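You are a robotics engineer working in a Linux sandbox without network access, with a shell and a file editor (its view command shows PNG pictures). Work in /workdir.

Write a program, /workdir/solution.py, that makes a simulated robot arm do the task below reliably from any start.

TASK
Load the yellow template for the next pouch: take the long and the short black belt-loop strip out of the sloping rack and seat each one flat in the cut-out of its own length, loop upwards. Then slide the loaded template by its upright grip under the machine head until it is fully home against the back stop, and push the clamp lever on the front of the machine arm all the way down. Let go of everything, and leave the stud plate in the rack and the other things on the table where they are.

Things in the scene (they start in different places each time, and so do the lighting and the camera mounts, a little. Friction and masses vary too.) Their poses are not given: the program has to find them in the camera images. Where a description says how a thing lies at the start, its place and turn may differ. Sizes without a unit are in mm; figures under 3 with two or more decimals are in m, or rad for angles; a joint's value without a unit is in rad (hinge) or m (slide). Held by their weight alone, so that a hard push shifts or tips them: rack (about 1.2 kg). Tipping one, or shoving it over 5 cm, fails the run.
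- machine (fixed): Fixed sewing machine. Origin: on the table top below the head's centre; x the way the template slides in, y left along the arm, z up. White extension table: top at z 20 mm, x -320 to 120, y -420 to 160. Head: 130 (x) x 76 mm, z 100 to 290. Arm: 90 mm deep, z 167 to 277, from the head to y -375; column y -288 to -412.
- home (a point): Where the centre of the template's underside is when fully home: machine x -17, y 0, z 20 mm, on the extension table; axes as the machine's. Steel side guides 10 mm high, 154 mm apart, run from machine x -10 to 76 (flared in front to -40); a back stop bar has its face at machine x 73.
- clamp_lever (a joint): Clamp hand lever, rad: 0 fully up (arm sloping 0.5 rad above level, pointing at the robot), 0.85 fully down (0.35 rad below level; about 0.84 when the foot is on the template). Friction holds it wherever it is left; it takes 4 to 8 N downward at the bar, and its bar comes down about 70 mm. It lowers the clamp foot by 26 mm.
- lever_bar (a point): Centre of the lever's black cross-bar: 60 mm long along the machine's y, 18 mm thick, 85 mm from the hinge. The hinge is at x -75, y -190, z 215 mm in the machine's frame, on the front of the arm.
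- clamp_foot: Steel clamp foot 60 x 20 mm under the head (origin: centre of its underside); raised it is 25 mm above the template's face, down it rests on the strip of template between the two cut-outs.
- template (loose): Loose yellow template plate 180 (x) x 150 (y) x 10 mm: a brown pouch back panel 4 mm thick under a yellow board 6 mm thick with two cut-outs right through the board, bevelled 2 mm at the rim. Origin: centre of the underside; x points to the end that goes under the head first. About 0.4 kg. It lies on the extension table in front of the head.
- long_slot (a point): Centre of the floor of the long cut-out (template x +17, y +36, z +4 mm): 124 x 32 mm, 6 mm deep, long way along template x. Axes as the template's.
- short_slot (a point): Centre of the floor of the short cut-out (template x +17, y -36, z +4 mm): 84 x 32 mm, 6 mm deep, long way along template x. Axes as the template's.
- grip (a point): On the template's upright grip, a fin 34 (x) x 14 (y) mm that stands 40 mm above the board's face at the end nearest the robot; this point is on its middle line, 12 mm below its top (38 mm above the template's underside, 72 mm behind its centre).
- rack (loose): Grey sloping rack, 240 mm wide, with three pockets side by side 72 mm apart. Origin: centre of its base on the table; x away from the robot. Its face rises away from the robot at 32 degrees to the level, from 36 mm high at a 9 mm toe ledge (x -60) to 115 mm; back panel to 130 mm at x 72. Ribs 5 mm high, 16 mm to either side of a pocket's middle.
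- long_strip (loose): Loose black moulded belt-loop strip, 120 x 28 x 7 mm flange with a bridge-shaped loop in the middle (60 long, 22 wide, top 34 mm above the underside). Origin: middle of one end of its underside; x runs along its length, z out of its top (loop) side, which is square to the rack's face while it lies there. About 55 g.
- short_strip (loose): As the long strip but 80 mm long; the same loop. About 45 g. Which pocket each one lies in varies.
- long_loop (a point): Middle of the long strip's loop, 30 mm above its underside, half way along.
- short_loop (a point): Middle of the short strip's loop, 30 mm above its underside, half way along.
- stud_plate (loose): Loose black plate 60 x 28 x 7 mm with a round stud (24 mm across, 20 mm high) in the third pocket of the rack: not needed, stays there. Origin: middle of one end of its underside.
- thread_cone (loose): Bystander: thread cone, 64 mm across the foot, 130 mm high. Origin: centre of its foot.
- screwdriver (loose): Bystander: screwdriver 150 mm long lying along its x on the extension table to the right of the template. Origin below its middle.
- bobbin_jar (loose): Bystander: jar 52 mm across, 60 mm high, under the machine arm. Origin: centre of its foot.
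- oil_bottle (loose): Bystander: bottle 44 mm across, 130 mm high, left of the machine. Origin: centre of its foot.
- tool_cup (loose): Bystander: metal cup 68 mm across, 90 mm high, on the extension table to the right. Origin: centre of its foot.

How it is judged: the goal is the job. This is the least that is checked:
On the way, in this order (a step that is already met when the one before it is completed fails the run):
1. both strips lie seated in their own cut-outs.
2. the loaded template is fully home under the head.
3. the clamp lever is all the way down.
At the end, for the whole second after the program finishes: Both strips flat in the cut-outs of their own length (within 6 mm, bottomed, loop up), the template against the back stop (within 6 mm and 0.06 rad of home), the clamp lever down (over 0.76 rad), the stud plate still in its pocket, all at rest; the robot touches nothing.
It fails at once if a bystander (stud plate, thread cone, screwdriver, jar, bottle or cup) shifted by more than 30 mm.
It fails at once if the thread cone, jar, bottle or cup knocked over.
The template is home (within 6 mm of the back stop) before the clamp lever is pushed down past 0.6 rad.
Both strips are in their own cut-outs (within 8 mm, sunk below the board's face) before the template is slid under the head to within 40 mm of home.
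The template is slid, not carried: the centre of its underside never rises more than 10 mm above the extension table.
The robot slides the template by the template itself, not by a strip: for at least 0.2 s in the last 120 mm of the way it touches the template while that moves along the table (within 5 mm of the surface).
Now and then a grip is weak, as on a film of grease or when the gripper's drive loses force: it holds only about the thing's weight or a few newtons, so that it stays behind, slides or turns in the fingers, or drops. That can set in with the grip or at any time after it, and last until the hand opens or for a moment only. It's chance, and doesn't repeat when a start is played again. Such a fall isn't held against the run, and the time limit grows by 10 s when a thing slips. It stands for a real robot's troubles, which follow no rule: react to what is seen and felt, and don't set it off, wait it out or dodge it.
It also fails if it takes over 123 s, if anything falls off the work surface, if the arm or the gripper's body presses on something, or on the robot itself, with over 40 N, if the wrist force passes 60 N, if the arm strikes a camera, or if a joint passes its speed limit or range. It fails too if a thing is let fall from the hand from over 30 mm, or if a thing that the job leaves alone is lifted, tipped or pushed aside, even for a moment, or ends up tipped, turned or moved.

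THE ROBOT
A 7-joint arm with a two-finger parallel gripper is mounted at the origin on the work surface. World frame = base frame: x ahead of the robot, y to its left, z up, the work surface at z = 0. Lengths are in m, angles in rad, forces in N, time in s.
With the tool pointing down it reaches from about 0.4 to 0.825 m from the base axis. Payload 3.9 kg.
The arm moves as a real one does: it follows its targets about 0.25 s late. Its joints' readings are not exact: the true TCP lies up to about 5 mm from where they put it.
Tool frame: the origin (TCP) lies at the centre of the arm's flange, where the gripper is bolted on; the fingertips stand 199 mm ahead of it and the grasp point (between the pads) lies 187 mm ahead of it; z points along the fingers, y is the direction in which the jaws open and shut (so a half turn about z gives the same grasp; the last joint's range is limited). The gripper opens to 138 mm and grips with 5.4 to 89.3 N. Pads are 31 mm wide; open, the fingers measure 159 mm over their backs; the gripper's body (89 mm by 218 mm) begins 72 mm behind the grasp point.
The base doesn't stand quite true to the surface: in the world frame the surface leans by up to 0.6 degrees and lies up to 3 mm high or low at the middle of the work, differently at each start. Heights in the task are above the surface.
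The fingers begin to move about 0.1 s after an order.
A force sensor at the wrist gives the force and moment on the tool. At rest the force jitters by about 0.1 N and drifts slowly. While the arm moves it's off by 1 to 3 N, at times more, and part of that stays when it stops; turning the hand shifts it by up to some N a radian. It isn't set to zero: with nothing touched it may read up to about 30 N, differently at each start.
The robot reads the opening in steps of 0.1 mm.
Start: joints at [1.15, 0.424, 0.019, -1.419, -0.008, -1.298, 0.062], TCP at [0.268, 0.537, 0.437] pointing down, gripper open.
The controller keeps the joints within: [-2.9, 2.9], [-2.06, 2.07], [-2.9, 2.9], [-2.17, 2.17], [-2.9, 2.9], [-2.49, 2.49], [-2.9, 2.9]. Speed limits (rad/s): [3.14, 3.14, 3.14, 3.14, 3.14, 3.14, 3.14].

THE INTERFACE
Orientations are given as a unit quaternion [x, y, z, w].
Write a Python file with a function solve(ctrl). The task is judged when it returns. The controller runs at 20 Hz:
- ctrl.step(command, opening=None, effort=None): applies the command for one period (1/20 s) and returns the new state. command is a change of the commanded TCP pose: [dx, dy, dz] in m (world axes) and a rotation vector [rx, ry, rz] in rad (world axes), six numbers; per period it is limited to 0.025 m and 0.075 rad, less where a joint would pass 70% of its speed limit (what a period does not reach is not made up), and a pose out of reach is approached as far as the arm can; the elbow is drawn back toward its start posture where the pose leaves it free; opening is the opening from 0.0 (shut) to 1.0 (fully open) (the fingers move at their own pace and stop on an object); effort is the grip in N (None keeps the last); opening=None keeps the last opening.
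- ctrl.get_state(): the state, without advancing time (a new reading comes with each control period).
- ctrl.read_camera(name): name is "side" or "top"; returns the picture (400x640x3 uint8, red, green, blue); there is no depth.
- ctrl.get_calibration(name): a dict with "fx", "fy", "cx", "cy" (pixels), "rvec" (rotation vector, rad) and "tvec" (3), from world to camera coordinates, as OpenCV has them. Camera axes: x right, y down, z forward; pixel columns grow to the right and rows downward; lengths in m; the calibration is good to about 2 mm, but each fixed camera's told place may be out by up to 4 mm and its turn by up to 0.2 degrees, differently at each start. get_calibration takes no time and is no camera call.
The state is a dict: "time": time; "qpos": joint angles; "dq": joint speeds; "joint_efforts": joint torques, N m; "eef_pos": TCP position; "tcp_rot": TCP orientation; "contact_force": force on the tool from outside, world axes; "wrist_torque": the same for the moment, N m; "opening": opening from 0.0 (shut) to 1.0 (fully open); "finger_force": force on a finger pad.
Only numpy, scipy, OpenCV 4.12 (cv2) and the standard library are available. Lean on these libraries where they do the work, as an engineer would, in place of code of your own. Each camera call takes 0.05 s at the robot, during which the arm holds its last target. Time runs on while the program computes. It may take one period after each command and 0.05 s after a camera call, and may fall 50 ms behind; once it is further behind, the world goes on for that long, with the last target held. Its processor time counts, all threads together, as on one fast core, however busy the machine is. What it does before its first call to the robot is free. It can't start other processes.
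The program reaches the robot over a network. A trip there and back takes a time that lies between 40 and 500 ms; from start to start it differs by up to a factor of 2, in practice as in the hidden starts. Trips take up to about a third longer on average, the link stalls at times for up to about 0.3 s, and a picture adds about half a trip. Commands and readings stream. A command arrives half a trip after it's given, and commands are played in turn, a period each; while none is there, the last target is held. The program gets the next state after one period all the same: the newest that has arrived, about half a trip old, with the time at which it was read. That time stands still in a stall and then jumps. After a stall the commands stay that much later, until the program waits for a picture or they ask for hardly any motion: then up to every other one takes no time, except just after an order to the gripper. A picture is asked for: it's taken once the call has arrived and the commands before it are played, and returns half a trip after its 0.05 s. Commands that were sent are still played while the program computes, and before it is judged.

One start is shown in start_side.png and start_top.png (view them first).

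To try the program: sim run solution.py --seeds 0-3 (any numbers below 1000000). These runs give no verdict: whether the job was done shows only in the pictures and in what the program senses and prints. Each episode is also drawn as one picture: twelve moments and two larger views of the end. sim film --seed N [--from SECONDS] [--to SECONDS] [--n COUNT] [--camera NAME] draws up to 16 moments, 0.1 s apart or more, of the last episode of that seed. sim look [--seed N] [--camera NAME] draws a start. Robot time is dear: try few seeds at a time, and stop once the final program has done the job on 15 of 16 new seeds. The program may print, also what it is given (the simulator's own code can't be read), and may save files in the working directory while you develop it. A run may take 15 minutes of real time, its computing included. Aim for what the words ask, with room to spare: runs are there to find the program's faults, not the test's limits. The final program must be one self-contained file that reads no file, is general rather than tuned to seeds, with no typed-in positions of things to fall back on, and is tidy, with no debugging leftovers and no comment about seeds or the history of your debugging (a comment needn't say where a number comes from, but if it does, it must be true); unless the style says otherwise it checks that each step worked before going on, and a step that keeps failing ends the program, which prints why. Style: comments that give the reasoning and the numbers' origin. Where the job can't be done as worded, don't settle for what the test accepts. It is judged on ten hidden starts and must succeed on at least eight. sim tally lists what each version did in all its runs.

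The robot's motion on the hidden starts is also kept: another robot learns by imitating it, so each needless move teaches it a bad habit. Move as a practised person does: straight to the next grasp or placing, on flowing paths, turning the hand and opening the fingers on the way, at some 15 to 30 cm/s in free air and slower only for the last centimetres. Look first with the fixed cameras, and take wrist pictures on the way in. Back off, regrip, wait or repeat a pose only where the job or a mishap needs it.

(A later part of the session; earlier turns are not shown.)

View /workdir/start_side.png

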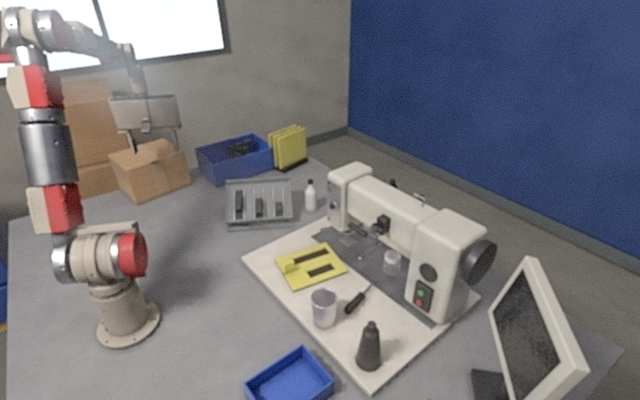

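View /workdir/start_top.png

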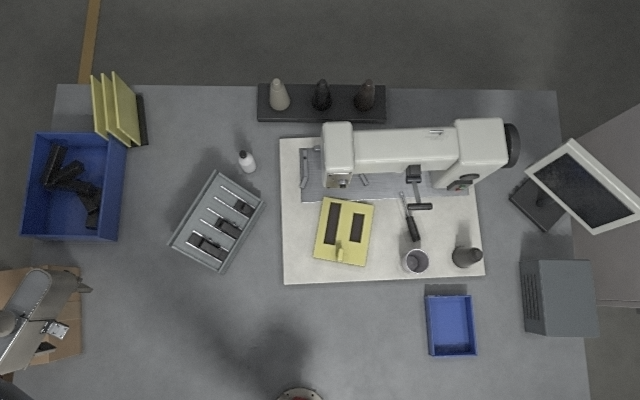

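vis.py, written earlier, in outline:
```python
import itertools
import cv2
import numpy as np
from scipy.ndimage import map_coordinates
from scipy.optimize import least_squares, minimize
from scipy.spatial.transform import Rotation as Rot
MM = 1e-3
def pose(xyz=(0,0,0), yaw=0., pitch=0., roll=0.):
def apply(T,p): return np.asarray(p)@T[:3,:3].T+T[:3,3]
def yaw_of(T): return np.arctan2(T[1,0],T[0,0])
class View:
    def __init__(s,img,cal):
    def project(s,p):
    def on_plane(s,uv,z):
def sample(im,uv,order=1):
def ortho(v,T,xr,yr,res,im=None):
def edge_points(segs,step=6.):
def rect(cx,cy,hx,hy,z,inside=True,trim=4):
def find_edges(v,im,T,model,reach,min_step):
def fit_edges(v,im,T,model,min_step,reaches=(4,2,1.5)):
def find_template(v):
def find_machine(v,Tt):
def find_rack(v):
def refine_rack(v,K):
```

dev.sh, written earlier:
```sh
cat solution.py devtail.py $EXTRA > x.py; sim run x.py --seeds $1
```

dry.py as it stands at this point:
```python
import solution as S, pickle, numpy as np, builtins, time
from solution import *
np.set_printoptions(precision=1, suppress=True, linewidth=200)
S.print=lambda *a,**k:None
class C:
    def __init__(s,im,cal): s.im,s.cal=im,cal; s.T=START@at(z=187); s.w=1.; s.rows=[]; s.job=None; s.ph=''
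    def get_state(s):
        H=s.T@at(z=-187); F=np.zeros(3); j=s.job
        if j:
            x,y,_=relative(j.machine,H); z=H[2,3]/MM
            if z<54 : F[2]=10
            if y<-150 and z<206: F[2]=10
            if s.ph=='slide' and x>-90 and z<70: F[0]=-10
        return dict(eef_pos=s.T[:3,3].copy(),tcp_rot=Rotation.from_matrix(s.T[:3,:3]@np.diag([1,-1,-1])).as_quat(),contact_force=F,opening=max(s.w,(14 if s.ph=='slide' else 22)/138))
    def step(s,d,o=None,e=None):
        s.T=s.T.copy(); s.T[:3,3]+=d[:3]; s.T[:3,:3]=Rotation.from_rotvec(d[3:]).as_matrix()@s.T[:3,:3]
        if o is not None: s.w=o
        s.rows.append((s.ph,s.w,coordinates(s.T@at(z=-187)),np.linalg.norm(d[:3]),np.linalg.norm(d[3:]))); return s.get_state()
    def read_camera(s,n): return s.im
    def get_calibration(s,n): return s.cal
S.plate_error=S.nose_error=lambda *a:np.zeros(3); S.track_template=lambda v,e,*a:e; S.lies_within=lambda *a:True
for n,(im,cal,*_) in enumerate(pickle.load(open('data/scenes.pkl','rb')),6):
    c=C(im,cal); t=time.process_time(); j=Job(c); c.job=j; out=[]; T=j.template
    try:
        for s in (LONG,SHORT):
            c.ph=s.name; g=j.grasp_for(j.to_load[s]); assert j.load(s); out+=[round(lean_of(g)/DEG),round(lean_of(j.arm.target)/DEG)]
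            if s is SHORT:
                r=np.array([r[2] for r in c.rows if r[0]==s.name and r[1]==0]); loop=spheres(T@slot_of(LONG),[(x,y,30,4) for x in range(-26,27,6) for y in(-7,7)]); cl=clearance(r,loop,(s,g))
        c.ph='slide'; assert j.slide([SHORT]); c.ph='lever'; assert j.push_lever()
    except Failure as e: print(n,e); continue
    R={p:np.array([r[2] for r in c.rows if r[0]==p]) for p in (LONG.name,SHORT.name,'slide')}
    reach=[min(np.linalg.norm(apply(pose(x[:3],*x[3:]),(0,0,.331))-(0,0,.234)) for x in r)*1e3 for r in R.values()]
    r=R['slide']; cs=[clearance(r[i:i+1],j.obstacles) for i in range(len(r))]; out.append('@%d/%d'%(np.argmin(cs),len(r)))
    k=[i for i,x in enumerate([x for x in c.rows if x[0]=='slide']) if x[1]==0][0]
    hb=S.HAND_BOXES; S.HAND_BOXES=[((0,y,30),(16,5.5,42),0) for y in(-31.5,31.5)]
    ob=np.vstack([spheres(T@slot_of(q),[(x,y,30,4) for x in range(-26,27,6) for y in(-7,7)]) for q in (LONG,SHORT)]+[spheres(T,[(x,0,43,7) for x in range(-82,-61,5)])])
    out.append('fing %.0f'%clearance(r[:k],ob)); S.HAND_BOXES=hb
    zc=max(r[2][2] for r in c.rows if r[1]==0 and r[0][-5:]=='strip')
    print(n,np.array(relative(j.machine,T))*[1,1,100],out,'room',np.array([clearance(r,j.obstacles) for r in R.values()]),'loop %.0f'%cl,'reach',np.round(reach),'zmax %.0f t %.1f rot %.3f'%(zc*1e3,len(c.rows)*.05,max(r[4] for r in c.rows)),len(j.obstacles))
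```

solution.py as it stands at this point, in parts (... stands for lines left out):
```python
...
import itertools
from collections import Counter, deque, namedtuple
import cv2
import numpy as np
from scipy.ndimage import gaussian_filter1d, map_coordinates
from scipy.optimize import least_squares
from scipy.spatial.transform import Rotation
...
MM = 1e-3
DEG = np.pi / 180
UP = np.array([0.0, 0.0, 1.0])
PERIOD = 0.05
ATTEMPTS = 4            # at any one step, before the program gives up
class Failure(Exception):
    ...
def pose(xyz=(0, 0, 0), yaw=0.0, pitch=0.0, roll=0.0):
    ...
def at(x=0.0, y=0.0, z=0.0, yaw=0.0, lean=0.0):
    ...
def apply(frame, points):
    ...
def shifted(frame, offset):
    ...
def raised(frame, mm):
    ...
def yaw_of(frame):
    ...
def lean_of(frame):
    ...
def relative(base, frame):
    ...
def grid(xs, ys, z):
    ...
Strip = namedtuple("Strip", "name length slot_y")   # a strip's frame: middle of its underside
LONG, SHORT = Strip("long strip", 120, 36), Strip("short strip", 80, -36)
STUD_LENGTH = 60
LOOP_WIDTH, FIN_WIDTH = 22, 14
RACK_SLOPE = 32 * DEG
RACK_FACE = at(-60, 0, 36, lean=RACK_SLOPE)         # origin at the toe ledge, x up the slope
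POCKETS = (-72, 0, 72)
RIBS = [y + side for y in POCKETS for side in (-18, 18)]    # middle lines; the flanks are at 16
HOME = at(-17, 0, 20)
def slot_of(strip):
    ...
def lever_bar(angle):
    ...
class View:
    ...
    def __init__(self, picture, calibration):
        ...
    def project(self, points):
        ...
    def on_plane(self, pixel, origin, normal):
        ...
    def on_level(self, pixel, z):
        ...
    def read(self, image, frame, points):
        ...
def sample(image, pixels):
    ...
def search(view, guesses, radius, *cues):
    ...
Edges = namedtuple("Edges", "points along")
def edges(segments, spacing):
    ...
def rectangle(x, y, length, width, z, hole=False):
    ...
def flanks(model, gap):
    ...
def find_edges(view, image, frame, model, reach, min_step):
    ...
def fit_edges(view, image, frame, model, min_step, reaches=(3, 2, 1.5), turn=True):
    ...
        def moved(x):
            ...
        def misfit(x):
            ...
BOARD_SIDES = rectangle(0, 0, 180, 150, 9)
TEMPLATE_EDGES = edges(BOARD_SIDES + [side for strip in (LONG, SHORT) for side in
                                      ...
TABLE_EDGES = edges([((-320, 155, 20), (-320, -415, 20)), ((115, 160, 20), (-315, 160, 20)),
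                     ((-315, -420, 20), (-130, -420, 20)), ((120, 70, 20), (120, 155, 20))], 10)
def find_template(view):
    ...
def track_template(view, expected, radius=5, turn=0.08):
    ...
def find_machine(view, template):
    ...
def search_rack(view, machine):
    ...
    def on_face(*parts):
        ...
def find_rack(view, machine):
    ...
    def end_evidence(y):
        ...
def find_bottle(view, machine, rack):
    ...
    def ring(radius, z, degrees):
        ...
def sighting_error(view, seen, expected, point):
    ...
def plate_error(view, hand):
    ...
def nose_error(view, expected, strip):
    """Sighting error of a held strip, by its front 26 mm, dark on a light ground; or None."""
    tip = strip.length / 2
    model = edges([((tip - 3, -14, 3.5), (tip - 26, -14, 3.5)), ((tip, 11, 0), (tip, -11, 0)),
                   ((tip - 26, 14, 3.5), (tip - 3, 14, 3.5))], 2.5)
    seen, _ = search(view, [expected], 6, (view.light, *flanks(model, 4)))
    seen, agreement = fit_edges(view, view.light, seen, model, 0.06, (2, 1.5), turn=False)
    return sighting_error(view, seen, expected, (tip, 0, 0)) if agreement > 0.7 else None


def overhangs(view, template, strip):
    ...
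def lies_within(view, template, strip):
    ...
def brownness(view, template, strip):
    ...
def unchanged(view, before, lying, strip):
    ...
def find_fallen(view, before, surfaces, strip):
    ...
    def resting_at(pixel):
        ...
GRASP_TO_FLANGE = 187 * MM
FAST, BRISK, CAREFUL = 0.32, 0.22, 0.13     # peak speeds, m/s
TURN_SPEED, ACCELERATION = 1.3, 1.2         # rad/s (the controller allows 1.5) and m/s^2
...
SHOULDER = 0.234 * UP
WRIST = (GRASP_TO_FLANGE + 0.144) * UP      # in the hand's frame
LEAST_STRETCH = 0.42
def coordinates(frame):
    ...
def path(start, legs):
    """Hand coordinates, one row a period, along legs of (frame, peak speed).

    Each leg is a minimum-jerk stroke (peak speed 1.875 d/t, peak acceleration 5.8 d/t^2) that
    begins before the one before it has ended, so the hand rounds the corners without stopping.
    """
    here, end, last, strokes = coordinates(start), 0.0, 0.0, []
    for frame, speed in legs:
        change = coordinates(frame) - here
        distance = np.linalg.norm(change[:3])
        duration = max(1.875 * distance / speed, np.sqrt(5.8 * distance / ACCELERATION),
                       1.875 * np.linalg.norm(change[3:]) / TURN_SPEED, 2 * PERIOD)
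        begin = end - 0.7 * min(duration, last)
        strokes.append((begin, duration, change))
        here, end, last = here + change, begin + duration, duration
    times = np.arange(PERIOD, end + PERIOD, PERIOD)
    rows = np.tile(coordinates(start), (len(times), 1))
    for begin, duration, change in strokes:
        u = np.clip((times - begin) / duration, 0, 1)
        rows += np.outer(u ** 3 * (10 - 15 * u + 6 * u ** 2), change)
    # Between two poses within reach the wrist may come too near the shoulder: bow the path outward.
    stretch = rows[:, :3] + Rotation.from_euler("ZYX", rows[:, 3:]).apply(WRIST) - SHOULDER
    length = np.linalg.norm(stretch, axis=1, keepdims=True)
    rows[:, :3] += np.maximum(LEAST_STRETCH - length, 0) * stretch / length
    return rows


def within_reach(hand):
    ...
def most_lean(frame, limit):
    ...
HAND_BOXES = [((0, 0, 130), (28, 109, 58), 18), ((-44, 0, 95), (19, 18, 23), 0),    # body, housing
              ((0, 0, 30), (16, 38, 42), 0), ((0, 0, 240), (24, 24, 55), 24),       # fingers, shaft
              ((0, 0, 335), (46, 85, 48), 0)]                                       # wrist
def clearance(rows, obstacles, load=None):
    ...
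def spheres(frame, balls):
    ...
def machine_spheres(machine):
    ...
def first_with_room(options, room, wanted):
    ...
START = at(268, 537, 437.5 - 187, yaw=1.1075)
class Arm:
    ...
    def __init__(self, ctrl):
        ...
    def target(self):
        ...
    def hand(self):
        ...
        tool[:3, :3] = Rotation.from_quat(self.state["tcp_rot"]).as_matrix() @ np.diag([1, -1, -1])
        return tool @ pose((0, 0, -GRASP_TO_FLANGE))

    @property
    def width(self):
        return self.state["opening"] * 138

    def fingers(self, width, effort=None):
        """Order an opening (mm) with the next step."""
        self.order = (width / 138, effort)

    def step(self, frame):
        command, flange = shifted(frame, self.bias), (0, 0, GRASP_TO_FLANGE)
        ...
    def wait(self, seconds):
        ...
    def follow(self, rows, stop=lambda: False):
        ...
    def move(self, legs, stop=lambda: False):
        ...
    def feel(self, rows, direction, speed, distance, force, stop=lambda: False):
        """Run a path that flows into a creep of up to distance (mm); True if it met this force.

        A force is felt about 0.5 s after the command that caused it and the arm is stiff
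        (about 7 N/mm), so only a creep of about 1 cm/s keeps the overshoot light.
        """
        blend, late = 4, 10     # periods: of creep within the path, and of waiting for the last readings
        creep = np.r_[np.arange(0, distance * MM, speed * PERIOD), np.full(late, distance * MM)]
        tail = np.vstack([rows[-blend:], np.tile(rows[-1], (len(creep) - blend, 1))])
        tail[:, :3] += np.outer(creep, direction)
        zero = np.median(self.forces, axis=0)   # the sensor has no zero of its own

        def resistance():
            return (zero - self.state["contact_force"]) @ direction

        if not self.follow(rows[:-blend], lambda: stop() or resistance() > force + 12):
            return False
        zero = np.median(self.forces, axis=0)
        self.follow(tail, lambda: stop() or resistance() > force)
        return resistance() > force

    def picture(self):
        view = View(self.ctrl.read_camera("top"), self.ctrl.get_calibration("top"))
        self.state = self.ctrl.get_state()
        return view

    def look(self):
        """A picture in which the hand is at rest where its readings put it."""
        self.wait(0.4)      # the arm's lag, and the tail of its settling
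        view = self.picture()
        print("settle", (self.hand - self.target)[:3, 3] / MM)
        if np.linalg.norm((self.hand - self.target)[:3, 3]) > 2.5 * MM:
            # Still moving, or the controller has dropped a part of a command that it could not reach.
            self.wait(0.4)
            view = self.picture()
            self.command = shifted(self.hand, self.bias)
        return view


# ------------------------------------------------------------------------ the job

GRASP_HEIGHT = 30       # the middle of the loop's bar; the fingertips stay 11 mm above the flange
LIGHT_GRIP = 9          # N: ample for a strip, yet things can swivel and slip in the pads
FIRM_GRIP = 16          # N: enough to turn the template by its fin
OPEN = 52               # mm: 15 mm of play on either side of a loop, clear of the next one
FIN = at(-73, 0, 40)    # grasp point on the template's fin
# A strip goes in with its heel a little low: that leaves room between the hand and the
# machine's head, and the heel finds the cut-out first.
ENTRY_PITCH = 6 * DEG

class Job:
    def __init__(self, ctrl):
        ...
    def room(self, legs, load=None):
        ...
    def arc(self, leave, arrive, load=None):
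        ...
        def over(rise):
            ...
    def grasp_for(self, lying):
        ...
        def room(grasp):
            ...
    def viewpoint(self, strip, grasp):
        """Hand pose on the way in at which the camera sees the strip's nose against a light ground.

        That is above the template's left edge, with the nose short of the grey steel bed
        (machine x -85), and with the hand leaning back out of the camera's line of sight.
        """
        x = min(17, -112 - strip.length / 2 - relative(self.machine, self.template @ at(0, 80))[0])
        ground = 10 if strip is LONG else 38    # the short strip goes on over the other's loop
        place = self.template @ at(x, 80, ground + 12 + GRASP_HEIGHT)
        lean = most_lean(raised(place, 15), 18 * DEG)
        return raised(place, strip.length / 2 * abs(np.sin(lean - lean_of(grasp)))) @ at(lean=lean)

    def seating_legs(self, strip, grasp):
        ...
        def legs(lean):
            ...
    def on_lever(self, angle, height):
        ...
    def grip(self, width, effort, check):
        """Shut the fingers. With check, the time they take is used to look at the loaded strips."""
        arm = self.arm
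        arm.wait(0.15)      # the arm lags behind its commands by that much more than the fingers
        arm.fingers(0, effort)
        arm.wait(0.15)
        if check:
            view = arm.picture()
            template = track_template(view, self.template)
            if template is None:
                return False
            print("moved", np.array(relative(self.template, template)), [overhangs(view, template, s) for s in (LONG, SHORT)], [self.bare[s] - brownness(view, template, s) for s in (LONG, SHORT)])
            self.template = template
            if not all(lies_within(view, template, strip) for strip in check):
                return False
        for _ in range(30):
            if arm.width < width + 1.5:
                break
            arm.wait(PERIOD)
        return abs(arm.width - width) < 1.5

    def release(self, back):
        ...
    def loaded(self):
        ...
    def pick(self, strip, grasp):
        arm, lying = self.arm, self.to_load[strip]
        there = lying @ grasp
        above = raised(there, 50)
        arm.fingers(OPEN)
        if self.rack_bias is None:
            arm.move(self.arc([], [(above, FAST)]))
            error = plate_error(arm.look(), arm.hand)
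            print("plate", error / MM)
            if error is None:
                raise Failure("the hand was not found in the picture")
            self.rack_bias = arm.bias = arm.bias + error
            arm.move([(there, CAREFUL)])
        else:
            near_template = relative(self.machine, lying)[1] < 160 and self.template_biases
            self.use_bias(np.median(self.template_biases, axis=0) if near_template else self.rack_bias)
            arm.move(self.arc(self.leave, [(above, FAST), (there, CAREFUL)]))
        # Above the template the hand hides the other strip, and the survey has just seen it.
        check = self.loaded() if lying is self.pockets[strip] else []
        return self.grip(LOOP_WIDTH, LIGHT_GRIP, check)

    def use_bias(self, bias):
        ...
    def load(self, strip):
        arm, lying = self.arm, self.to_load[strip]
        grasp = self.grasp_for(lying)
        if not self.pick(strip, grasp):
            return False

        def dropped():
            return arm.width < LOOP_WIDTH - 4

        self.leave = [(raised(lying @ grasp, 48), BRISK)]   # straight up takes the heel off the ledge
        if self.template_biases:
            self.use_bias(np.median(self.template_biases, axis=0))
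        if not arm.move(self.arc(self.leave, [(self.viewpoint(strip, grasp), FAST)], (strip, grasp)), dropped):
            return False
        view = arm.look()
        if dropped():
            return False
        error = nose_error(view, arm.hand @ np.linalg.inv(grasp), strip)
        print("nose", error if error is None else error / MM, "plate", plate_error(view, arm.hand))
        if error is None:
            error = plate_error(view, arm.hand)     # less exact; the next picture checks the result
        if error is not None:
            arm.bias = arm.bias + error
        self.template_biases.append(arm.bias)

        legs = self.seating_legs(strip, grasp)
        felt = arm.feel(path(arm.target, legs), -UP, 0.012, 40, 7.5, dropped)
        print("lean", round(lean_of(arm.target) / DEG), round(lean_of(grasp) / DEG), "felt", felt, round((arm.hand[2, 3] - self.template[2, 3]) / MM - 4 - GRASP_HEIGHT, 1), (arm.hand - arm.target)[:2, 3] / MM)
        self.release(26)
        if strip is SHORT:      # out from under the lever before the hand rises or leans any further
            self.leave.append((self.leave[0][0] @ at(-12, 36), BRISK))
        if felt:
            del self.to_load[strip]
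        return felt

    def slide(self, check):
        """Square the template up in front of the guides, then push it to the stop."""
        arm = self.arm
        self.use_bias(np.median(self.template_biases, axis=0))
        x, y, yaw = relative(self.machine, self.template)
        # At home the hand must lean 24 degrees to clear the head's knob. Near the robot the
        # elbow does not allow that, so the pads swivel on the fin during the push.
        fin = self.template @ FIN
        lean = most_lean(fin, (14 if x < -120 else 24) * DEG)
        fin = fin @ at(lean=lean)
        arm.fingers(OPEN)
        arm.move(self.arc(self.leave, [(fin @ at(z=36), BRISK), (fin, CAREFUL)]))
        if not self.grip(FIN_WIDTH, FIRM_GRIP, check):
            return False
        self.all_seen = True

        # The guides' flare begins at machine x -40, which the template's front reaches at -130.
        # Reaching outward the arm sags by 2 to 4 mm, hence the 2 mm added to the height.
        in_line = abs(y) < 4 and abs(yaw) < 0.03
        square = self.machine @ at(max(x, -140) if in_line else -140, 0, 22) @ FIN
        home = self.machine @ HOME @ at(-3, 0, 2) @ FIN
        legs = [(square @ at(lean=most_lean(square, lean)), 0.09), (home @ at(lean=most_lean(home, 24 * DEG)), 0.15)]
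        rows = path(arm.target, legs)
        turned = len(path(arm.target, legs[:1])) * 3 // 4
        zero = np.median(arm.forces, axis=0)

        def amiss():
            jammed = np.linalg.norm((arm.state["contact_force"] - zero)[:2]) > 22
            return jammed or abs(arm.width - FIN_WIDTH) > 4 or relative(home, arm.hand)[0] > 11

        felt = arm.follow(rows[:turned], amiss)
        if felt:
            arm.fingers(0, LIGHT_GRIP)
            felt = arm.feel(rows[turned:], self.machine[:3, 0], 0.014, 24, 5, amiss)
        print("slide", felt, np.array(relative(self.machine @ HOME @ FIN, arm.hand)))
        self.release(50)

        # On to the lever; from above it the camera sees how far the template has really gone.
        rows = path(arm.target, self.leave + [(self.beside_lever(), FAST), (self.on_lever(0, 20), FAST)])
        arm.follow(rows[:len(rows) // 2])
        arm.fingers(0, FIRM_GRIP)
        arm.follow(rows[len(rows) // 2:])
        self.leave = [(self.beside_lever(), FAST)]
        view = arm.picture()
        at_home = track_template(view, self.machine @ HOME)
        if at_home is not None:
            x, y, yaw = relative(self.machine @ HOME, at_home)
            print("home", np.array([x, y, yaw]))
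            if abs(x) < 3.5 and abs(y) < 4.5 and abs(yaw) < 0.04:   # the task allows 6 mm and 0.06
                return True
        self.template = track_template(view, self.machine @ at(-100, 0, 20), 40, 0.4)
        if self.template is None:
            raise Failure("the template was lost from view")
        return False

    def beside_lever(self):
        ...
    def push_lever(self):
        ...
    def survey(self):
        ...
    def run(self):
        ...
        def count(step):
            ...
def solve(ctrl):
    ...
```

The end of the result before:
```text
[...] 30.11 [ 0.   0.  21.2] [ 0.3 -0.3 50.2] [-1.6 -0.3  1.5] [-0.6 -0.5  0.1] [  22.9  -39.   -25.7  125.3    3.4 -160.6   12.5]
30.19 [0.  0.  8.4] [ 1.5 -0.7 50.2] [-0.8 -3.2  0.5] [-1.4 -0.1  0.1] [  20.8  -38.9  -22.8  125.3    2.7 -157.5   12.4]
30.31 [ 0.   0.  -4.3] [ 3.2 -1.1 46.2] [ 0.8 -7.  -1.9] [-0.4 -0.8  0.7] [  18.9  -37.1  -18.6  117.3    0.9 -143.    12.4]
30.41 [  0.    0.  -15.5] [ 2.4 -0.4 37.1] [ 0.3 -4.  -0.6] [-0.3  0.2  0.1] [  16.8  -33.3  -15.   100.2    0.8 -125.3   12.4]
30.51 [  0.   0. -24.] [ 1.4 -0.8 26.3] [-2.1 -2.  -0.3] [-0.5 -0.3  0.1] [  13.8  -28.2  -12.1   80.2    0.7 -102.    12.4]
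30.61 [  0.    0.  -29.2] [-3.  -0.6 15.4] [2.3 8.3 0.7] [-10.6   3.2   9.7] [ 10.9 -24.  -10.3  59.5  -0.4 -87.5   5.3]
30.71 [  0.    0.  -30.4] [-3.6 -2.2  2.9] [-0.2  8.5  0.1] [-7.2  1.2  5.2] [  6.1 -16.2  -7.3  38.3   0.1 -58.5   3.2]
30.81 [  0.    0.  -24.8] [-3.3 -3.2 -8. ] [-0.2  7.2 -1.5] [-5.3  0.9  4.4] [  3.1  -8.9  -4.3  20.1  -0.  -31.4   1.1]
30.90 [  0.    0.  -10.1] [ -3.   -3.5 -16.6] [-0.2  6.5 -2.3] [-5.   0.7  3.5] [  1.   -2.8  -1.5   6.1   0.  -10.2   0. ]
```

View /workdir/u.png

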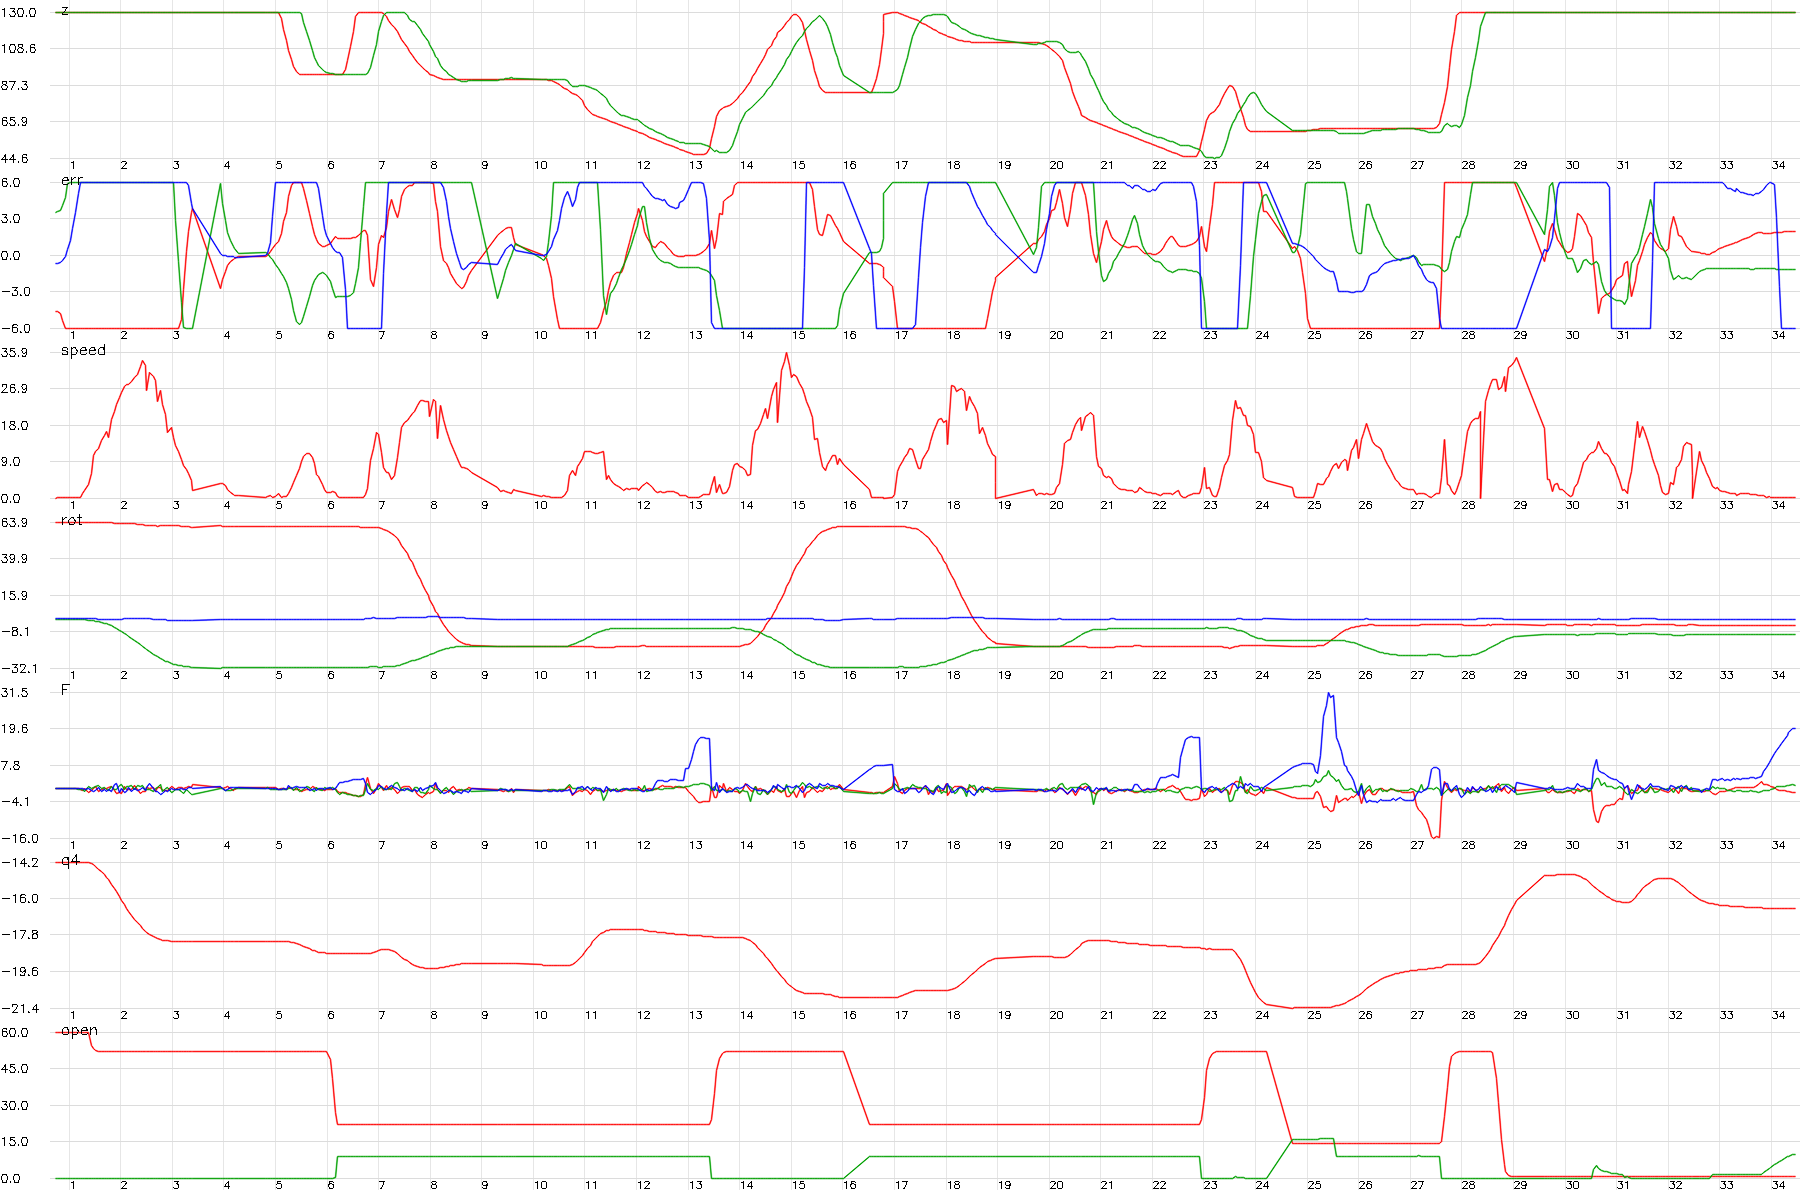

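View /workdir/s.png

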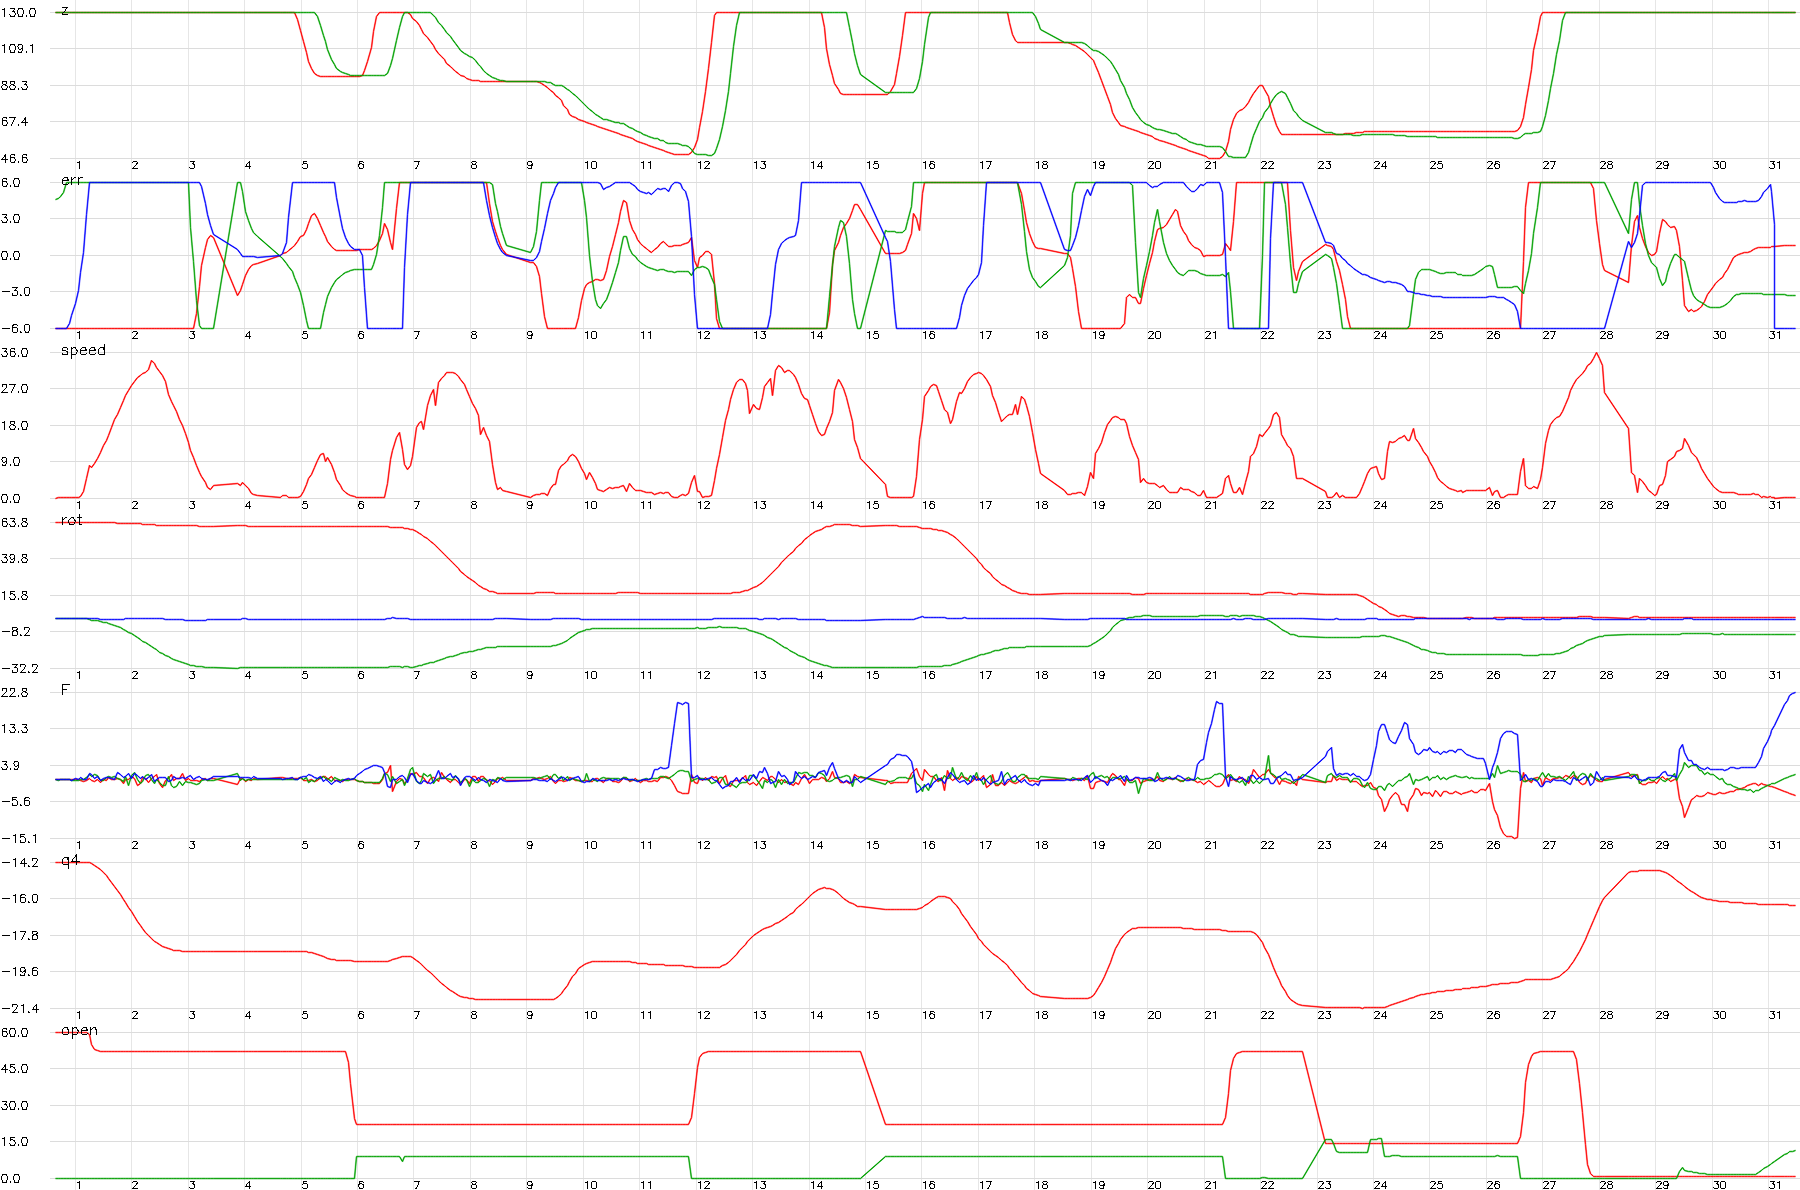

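```bash
cd /workdir; cat > ov.py <<'E'
from solution import *; from vis import ortho
import pickle,glob,sys
np.set_printoptions(precision=1, suppress=True, linewidth=200)
rows=[]
for f in sorted(glob.glob('data/r_*')):
    d=pickle.load(open(f,'rb')); r={}
    for im,c,st,T in d['pics'][1:]:
        if abs(st['opening']*138-22)>2: continue
        H=pose(st['eef_pos']); H[:3,:3]=Rotation.from_quat(st['tcp_rot']).as_matrix()@np.diag([1,-1,-1]); H=H@at(z=-187)
        if relative(d['M'],H)[1]>170: continue
        s=LONG if H[2,3]<.1 else SHORT; v=View(im,c); v.rgb=im.astype(np.float32); E=H@at(z=-30); e=nose_error(v,E,s); p=plate_error(v,H)
        print(f,s.name,e*1e3,p*1e3,(e-p)*1e3)
        o=ortho(v,shifted(E,-e),(-.01,.08),(-.045,.045),.0002)[:450,:450].copy()*1.3
        for x in (s.length/2,30):
            for y in(-14,14): cv2.circle(o,(int((45-y)*5),int((80-x)*5)),2,(255,0,0),-1)
        r[s]=o
    rows.append(np.vstack([r[LONG],r[SHORT]]))
cv2.imwrite('t.png',np.hstack(rows[:4])[...,::-1])
E
python3 ov.py 2>&1 | grep -v WARN
```

View /workdir/t.png

```text
data/r_186.pkl long strip [ 3.6 -3.   0. ] [ 4.5 -2.7  0. ] [-0.9 -0.3  0. ]
data/r_186.pkl short strip [ 6.3 -2.9  0. ] [ 3.4  0.8 -0. ] [ 3.  -3.7  0. ]
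data/r_2579.pkl long strip [-5.6  2.6  0. ] [-1.6  2.7 -0. ] [-4.  -0.1  0. ]
data/r_2579.pkl long strip [-6.5  1.2 -0. ] [-2.7  1.2  0. ] [-3.8 -0.  -0. ]
data/r_2579.pkl short strip [-4.   3.9 -0. ] [-2.1  5.   0. ] [-1.8 -1.1 -0. ]
data/r_94168.pkl long strip [ 0.8  4.  -0. ] [2.1 1.8 0. ] [-1.3  2.2 -0. ]
data/r_94168.pkl short strip [1.1 3.8 0. ] [1.5 4.  0. ] [-0.4 -0.2 -0. ]
data/r_98016.pkl long strip [-1.5  3.7  0. ] [0.6 2.  0. ] [-2.1  1.7  0. ]
data/r_98016.pkl short strip [-0.   4.1  0. ] [ 1.2  2.8 -0. ] [-1.2  1.3  0. ]
```

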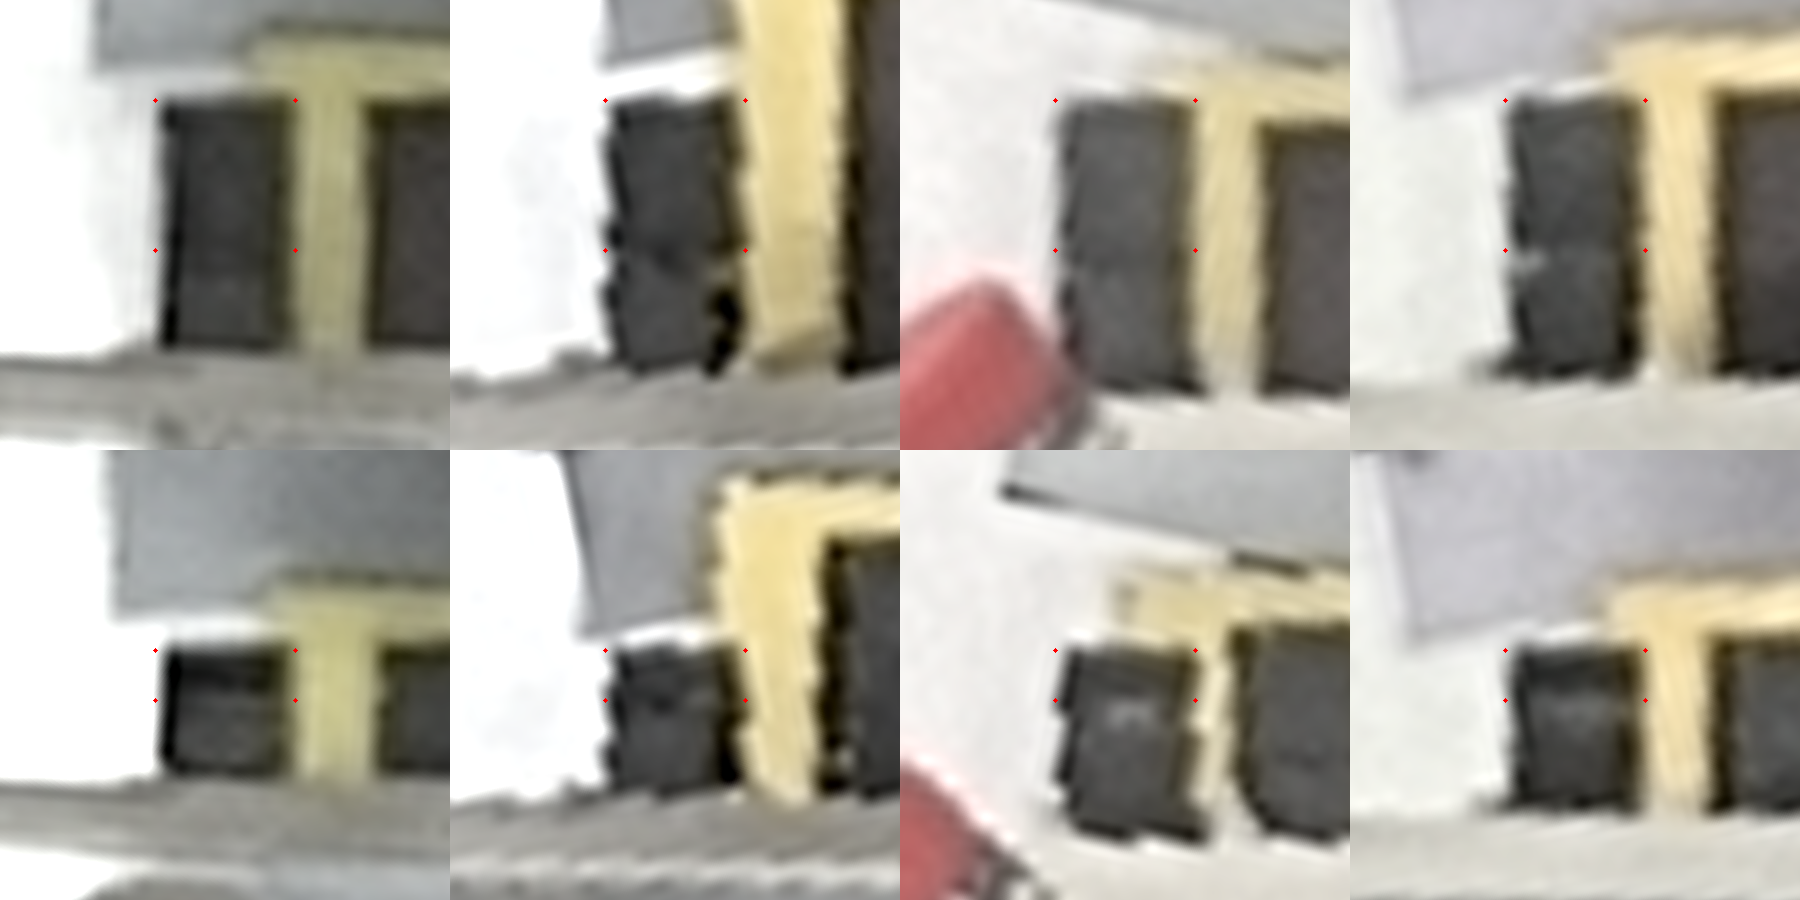

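```bash
cd /workdir; python3 - <<'E'
s=open('solution.py').read()
def rep(a,b):
    global s
    assert s.count(a)==1,(s.count(a),a); s=s.replace(a,b)
rep("begin = end - 0.7 * min(duration, last)","begin = end - min(0.55 * duration, 0.85 * last)")
rep("fit_edges(view, view.light, seen, model, 0.06, (2, 1.5), turn=False)","fit_edges(view, view.grey, seen, model, 8, (2, 1.5), turn=False)")
a=s.index("        blend, late = 4, 10"); b=s.index("    def picture")
s=s[:a]+'''        blend, late = 4, 10     # periods: of creep within the path, and of waiting for the last readings
        creep = np.r_[np.arange(0, distance * MM, speed * PERIOD), np.full(late, distance * MM)]
        end = rows[-1, :3]
        rows = np.vstack([rows, np.tile(rows[-1], (len(creep) - blend, 1))])
        rows[-len(creep):, :3] += np.outer(creep, direction)
        zero, creeping = self.mean_force(), False
        for row in rows:
            self.step(pose(row[:3], *row[3:]))
            if not creeping and (self.hand[:3, 3] - end) @ direction > -6 * MM:
                zero, creeping = self.mean_force(), True    # what resisted on the way does not count
            if (zero - self.state["contact_force"]) @ direction > (force if creeping else force + 12):
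                return True
            if stop():
                break
        return False

'''+s[b:]
rep('''    def fingers(self''','''    def mean_force(self):
        """The sensor has no zero of its own, so the readings of the last 0.4 s serve as one."""
        return np.median(self.forces, axis=0)

    def fingers(self''')
rep("maxlen=10","maxlen=8")
rep("zero = np.median(arm.forces, axis=0)","zero = arm.mean_force()")
a=s.index("    def look(self)"); b=s.index("# ------------------------------------------------------------------------ the job")
s=s[:a]+'''    def look(self):
        """A picture in which the hand is where its readings put it.

        After a fast move the arm sways by several mm for up to a second, and no reading
        comes at the very moment of the picture, so it has to be at rest.
        """
        for n in range(36):
            self.wait(PERIOD)
            off = np.linalg.norm((self.hand - self.target)[:3, 3])
            if off < 3 * MM and np.abs(self.state["dq"][:4]).max() < 0.05:
                break
        view = self.picture()
        print("settle", n * PERIOD, (self.hand - self.target)[:3, 3] / MM)
        if off > 3 * MM:        # the controller has dropped a part of a command that it could not reach
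            self.command = shifted(self.hand, self.bias)
        return view


'''+s[b:]
rep("FIRM_GRIP = 16 ","FIRM_GRIP = 13 ")
rep("LIGHT_GRIP = 9 ","LIGHT_GRIP = 8 ")
rep("self.template @ at(0, 80))[0])","self.template @ at(0, 87))[0])"); rep("at(x, 80, ground","at(x, 87, ground")
rep("        arm.wait(0.15)      # the arm lags behind its commands by that much more than the fingers","        arm.wait(0.2)       # the arm lags behind its commands by about that much more than the fingers")
rep("""            arm.move(self.arc([], [(above, FAST)]))
""","""            arm.move(self.arc([], [(raised(there, 85), FAST), (raised(there, 35), 0.11)]))
""")
rep("[(above, FAST), (there, CAREFUL)]","[(raised(there, 55), FAST), (there, 0.11)]")
rep("        above = raised(there, 50)\n","")
rep("""        # Reaching outward the arm sags by 2 to 4 mm, hence the 2 mm added to the height.
""","")
rep("else -140, 0, 22) @ FIN","else -140, 0, 20) @ FIN"); rep("at(-3, 0, 2) @ FIN","at(-3) @ FIN")
rep(', "plate", plate_error(view, arm.hand))',')')
open('solution.py','w').write(s)
E
sed -i 's/contact_force=F,/contact_force=F,dq=np.zeros(7),/' dry.py; python3 dry.py | awk '{print}' | grep -oE '^[0-9]+ |fing [-0-9]+|room [^]]*\]|loop [-0-9]+|cannot' | paste -sd' ' | sed 's/loop \([-0-9]*\) /loop \1\n/g' | column -c 220; rm data/r_*; sh dev.sh 100-103
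```

```text
seed 100: ran (44.66 s, 0.37 s of it while the program computed)
  peaks (forces smoothed over 0.04 s; joint_speed as a share of its limit): {'wrist_N': 27.61, 'joint_speed': 0.34}
  printed:
    settle 0.6000000000000001 [-0.1  -0.14 -0.47]
    plate [3.98 9.13 0.  ]
    settle 0.45 [-0.07 -0.1  -0.26]
    settle 0.75 [-0.89 -0.46 -2.38]
    nose [-1.8   0.57  0.  ]
    lean 6 0 felt True 0.8 [ 0.04 -0.13]
    moved [-0.16 -0.09  0.  ] [array([0.91, 0.65, 1.2 , 0.85]), array([-0.28, -0.14,  0.77,  0.34])] [np.float32(0.04127901), np.float32(0.0012795255)]
    settle 0.6000000000000001 [ 0.49 -0.25 -0.96]
    nose [2.62 0.82 0.  ]
    lean 6 0 felt True 1.2 [2.88 0.28]
    moved [-0.21  0.25 -0.01] [array([ 1.6 , -0.24,  1.3 ,  1.11]), array([1.87, 0.44, 1.41, 0.12])] [np.float32(0.053860076), np.float32(0.051410712)]
    slide True [2.   0.04 0.  ]
    home [-0.7   1.61  0.  ]
    lever True 0.4
    id 96668 t 42.5
seed 101: ran (33.25 s, 0.36 s of it while the program computed)
  peaks (forces smoothed over 0.04 s; joint_speed as a share of its limit): {'wrist_N': 26.58, 'joint_speed': 0.61}
  printed:
    settle 0.35000000000000003 [-0.09  0.13 -0.03]
    plate [-0.79  0.99  0.  ]
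    settle 0.5 [ 1.71 -0.5  -1.02]
    nose [1.9  3.61 0.  ]
    lean 6 0 felt True 2.0 [-0.26 -0.28]
    moved [0.06 0.48 0.  ] [array([1.52, 0.35, 0.61, 0.88]), array([ 1.3 , -0.57, -0.54,  0.87])] [np.float32(0.06736173), np.float32(0.00021724403)]
    settle 0.55 [-0.87 -0.64 -2.41]
    nose [-1.66 -0.6   0.  ]
    lean 6 0 felt True 1.7 [ 2.85 -0.63]
    moved [ 0.5  -0.05 -0.  ] [array([ 1.53, -0.32,  0.79,  1.2 ]), array([ 1.69, -0.88,  0.68,  1.35])] [np.float32(0.06771026), np.float32(0.05614838)]
    slide True [ 2.48 -2.76 -0.  ]
    home [-1.07 -1.61 -0.  ]
    lever True 0.1
    id 98598 t 31.2
seed 102: ran (35.64 s, 0.37 s of it while the program computed)
  peaks (forces smoothed over 0.04 s; joint_speed as a share of its limit): {'wrist_N': 30.3, 'joint_speed': 0.41}
  printed:
    settle 0.75 [-0.32  0.2  -0.43]
    plate [-4.78 -0.12  0.  ]
    settle 0.65 [-0.79 -0.89 -1.01]
    nose [0.52 0.06 0.  ]
    lean 6 0 felt True -1.4 [ 0.64 -0.54]
    moved [ 0.14  0.27 -0.  ] [array([1.54, 0.79, 1.14, 0.87]), array([ 1.06,  0.14, -0.11,  0.82])] [np.float32(0.043298677), np.float32(0.0017519072)]
    settle 0.55 [ 0.42 -0.18 -0.81]
    nose [4.53 3.   0.  ]
    lean 6 0 felt True -4.1 [ 2.38 -1.81]
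    moved [-0.9  3.7  0. ] [array([ 1.66, -0.43,  0.22,   nan]), array([1.81, 0.48, 0.28, 0.52])] [np.float32(0.046226468), np.float32(0.04937354)]
    slide True [ 3.44 -3.87 -0.  ]
    home [-0.69 -0.75  0.01]
    lever True -1.4
    id 97968 t 33.5
seed 103: ran (35.65 s, 0.36 s of it while the program computed)
  peaks (forces smoothed over 0.04 s; joint_speed as a share of its limit): {'wrist_N': 27.17, 'joint_speed': 0.62}
  printed:
    settle 0.55 [ 0.12 -0.32 -0.21]
    plate [ 2.55 -3.75  0.  ]
    settle 0.35000000000000003 [-0.1   0.08 -0.26]
    nose [ 0.39 -1.83  0.  ]
    lean 6 0 felt True -0.9 [0.42 1.19]
    moved [-0.01 -0.23 -0.  ] [array([0.98, 0.24, 0.94, 0.78]), array([-0.29, -0.29,  0.62,  0.55])] [np.float32(0.058220476), np.float32(0.0021202564)]
    settle 0.5 [-0.14  0.02 -0.26]
    nose [ 1.21 -0.64 -0.  ]
    lean -6 -4 felt True -0.5 [-1.14  0.35]
    moved [ 0.17  0.24 -0.  ] [array([ 1.03, -0.91,  0.91,   nan]), array([1.19, 1.62, 0.35, 0.91])] [np.float32(0.022854015), np.float32(0.056741543)]
    slide True [ 3.94  1.72 -0.  ]
    home [-1.17  0.62  0.  ]
    lever True -1.5
    id 98071 t 33.7
seed 100 drawn, picture: /workdir/pics/film_16_100.png
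seed 101 drawn, picture: /workdir/pics/film_16_101.png
seed 102 drawn, picture: /workdir/pics/film_16_102.png
seed 103 drawn, picture: /workdir/pics/film_16_103.png
4 run
bash: column: command not found
```

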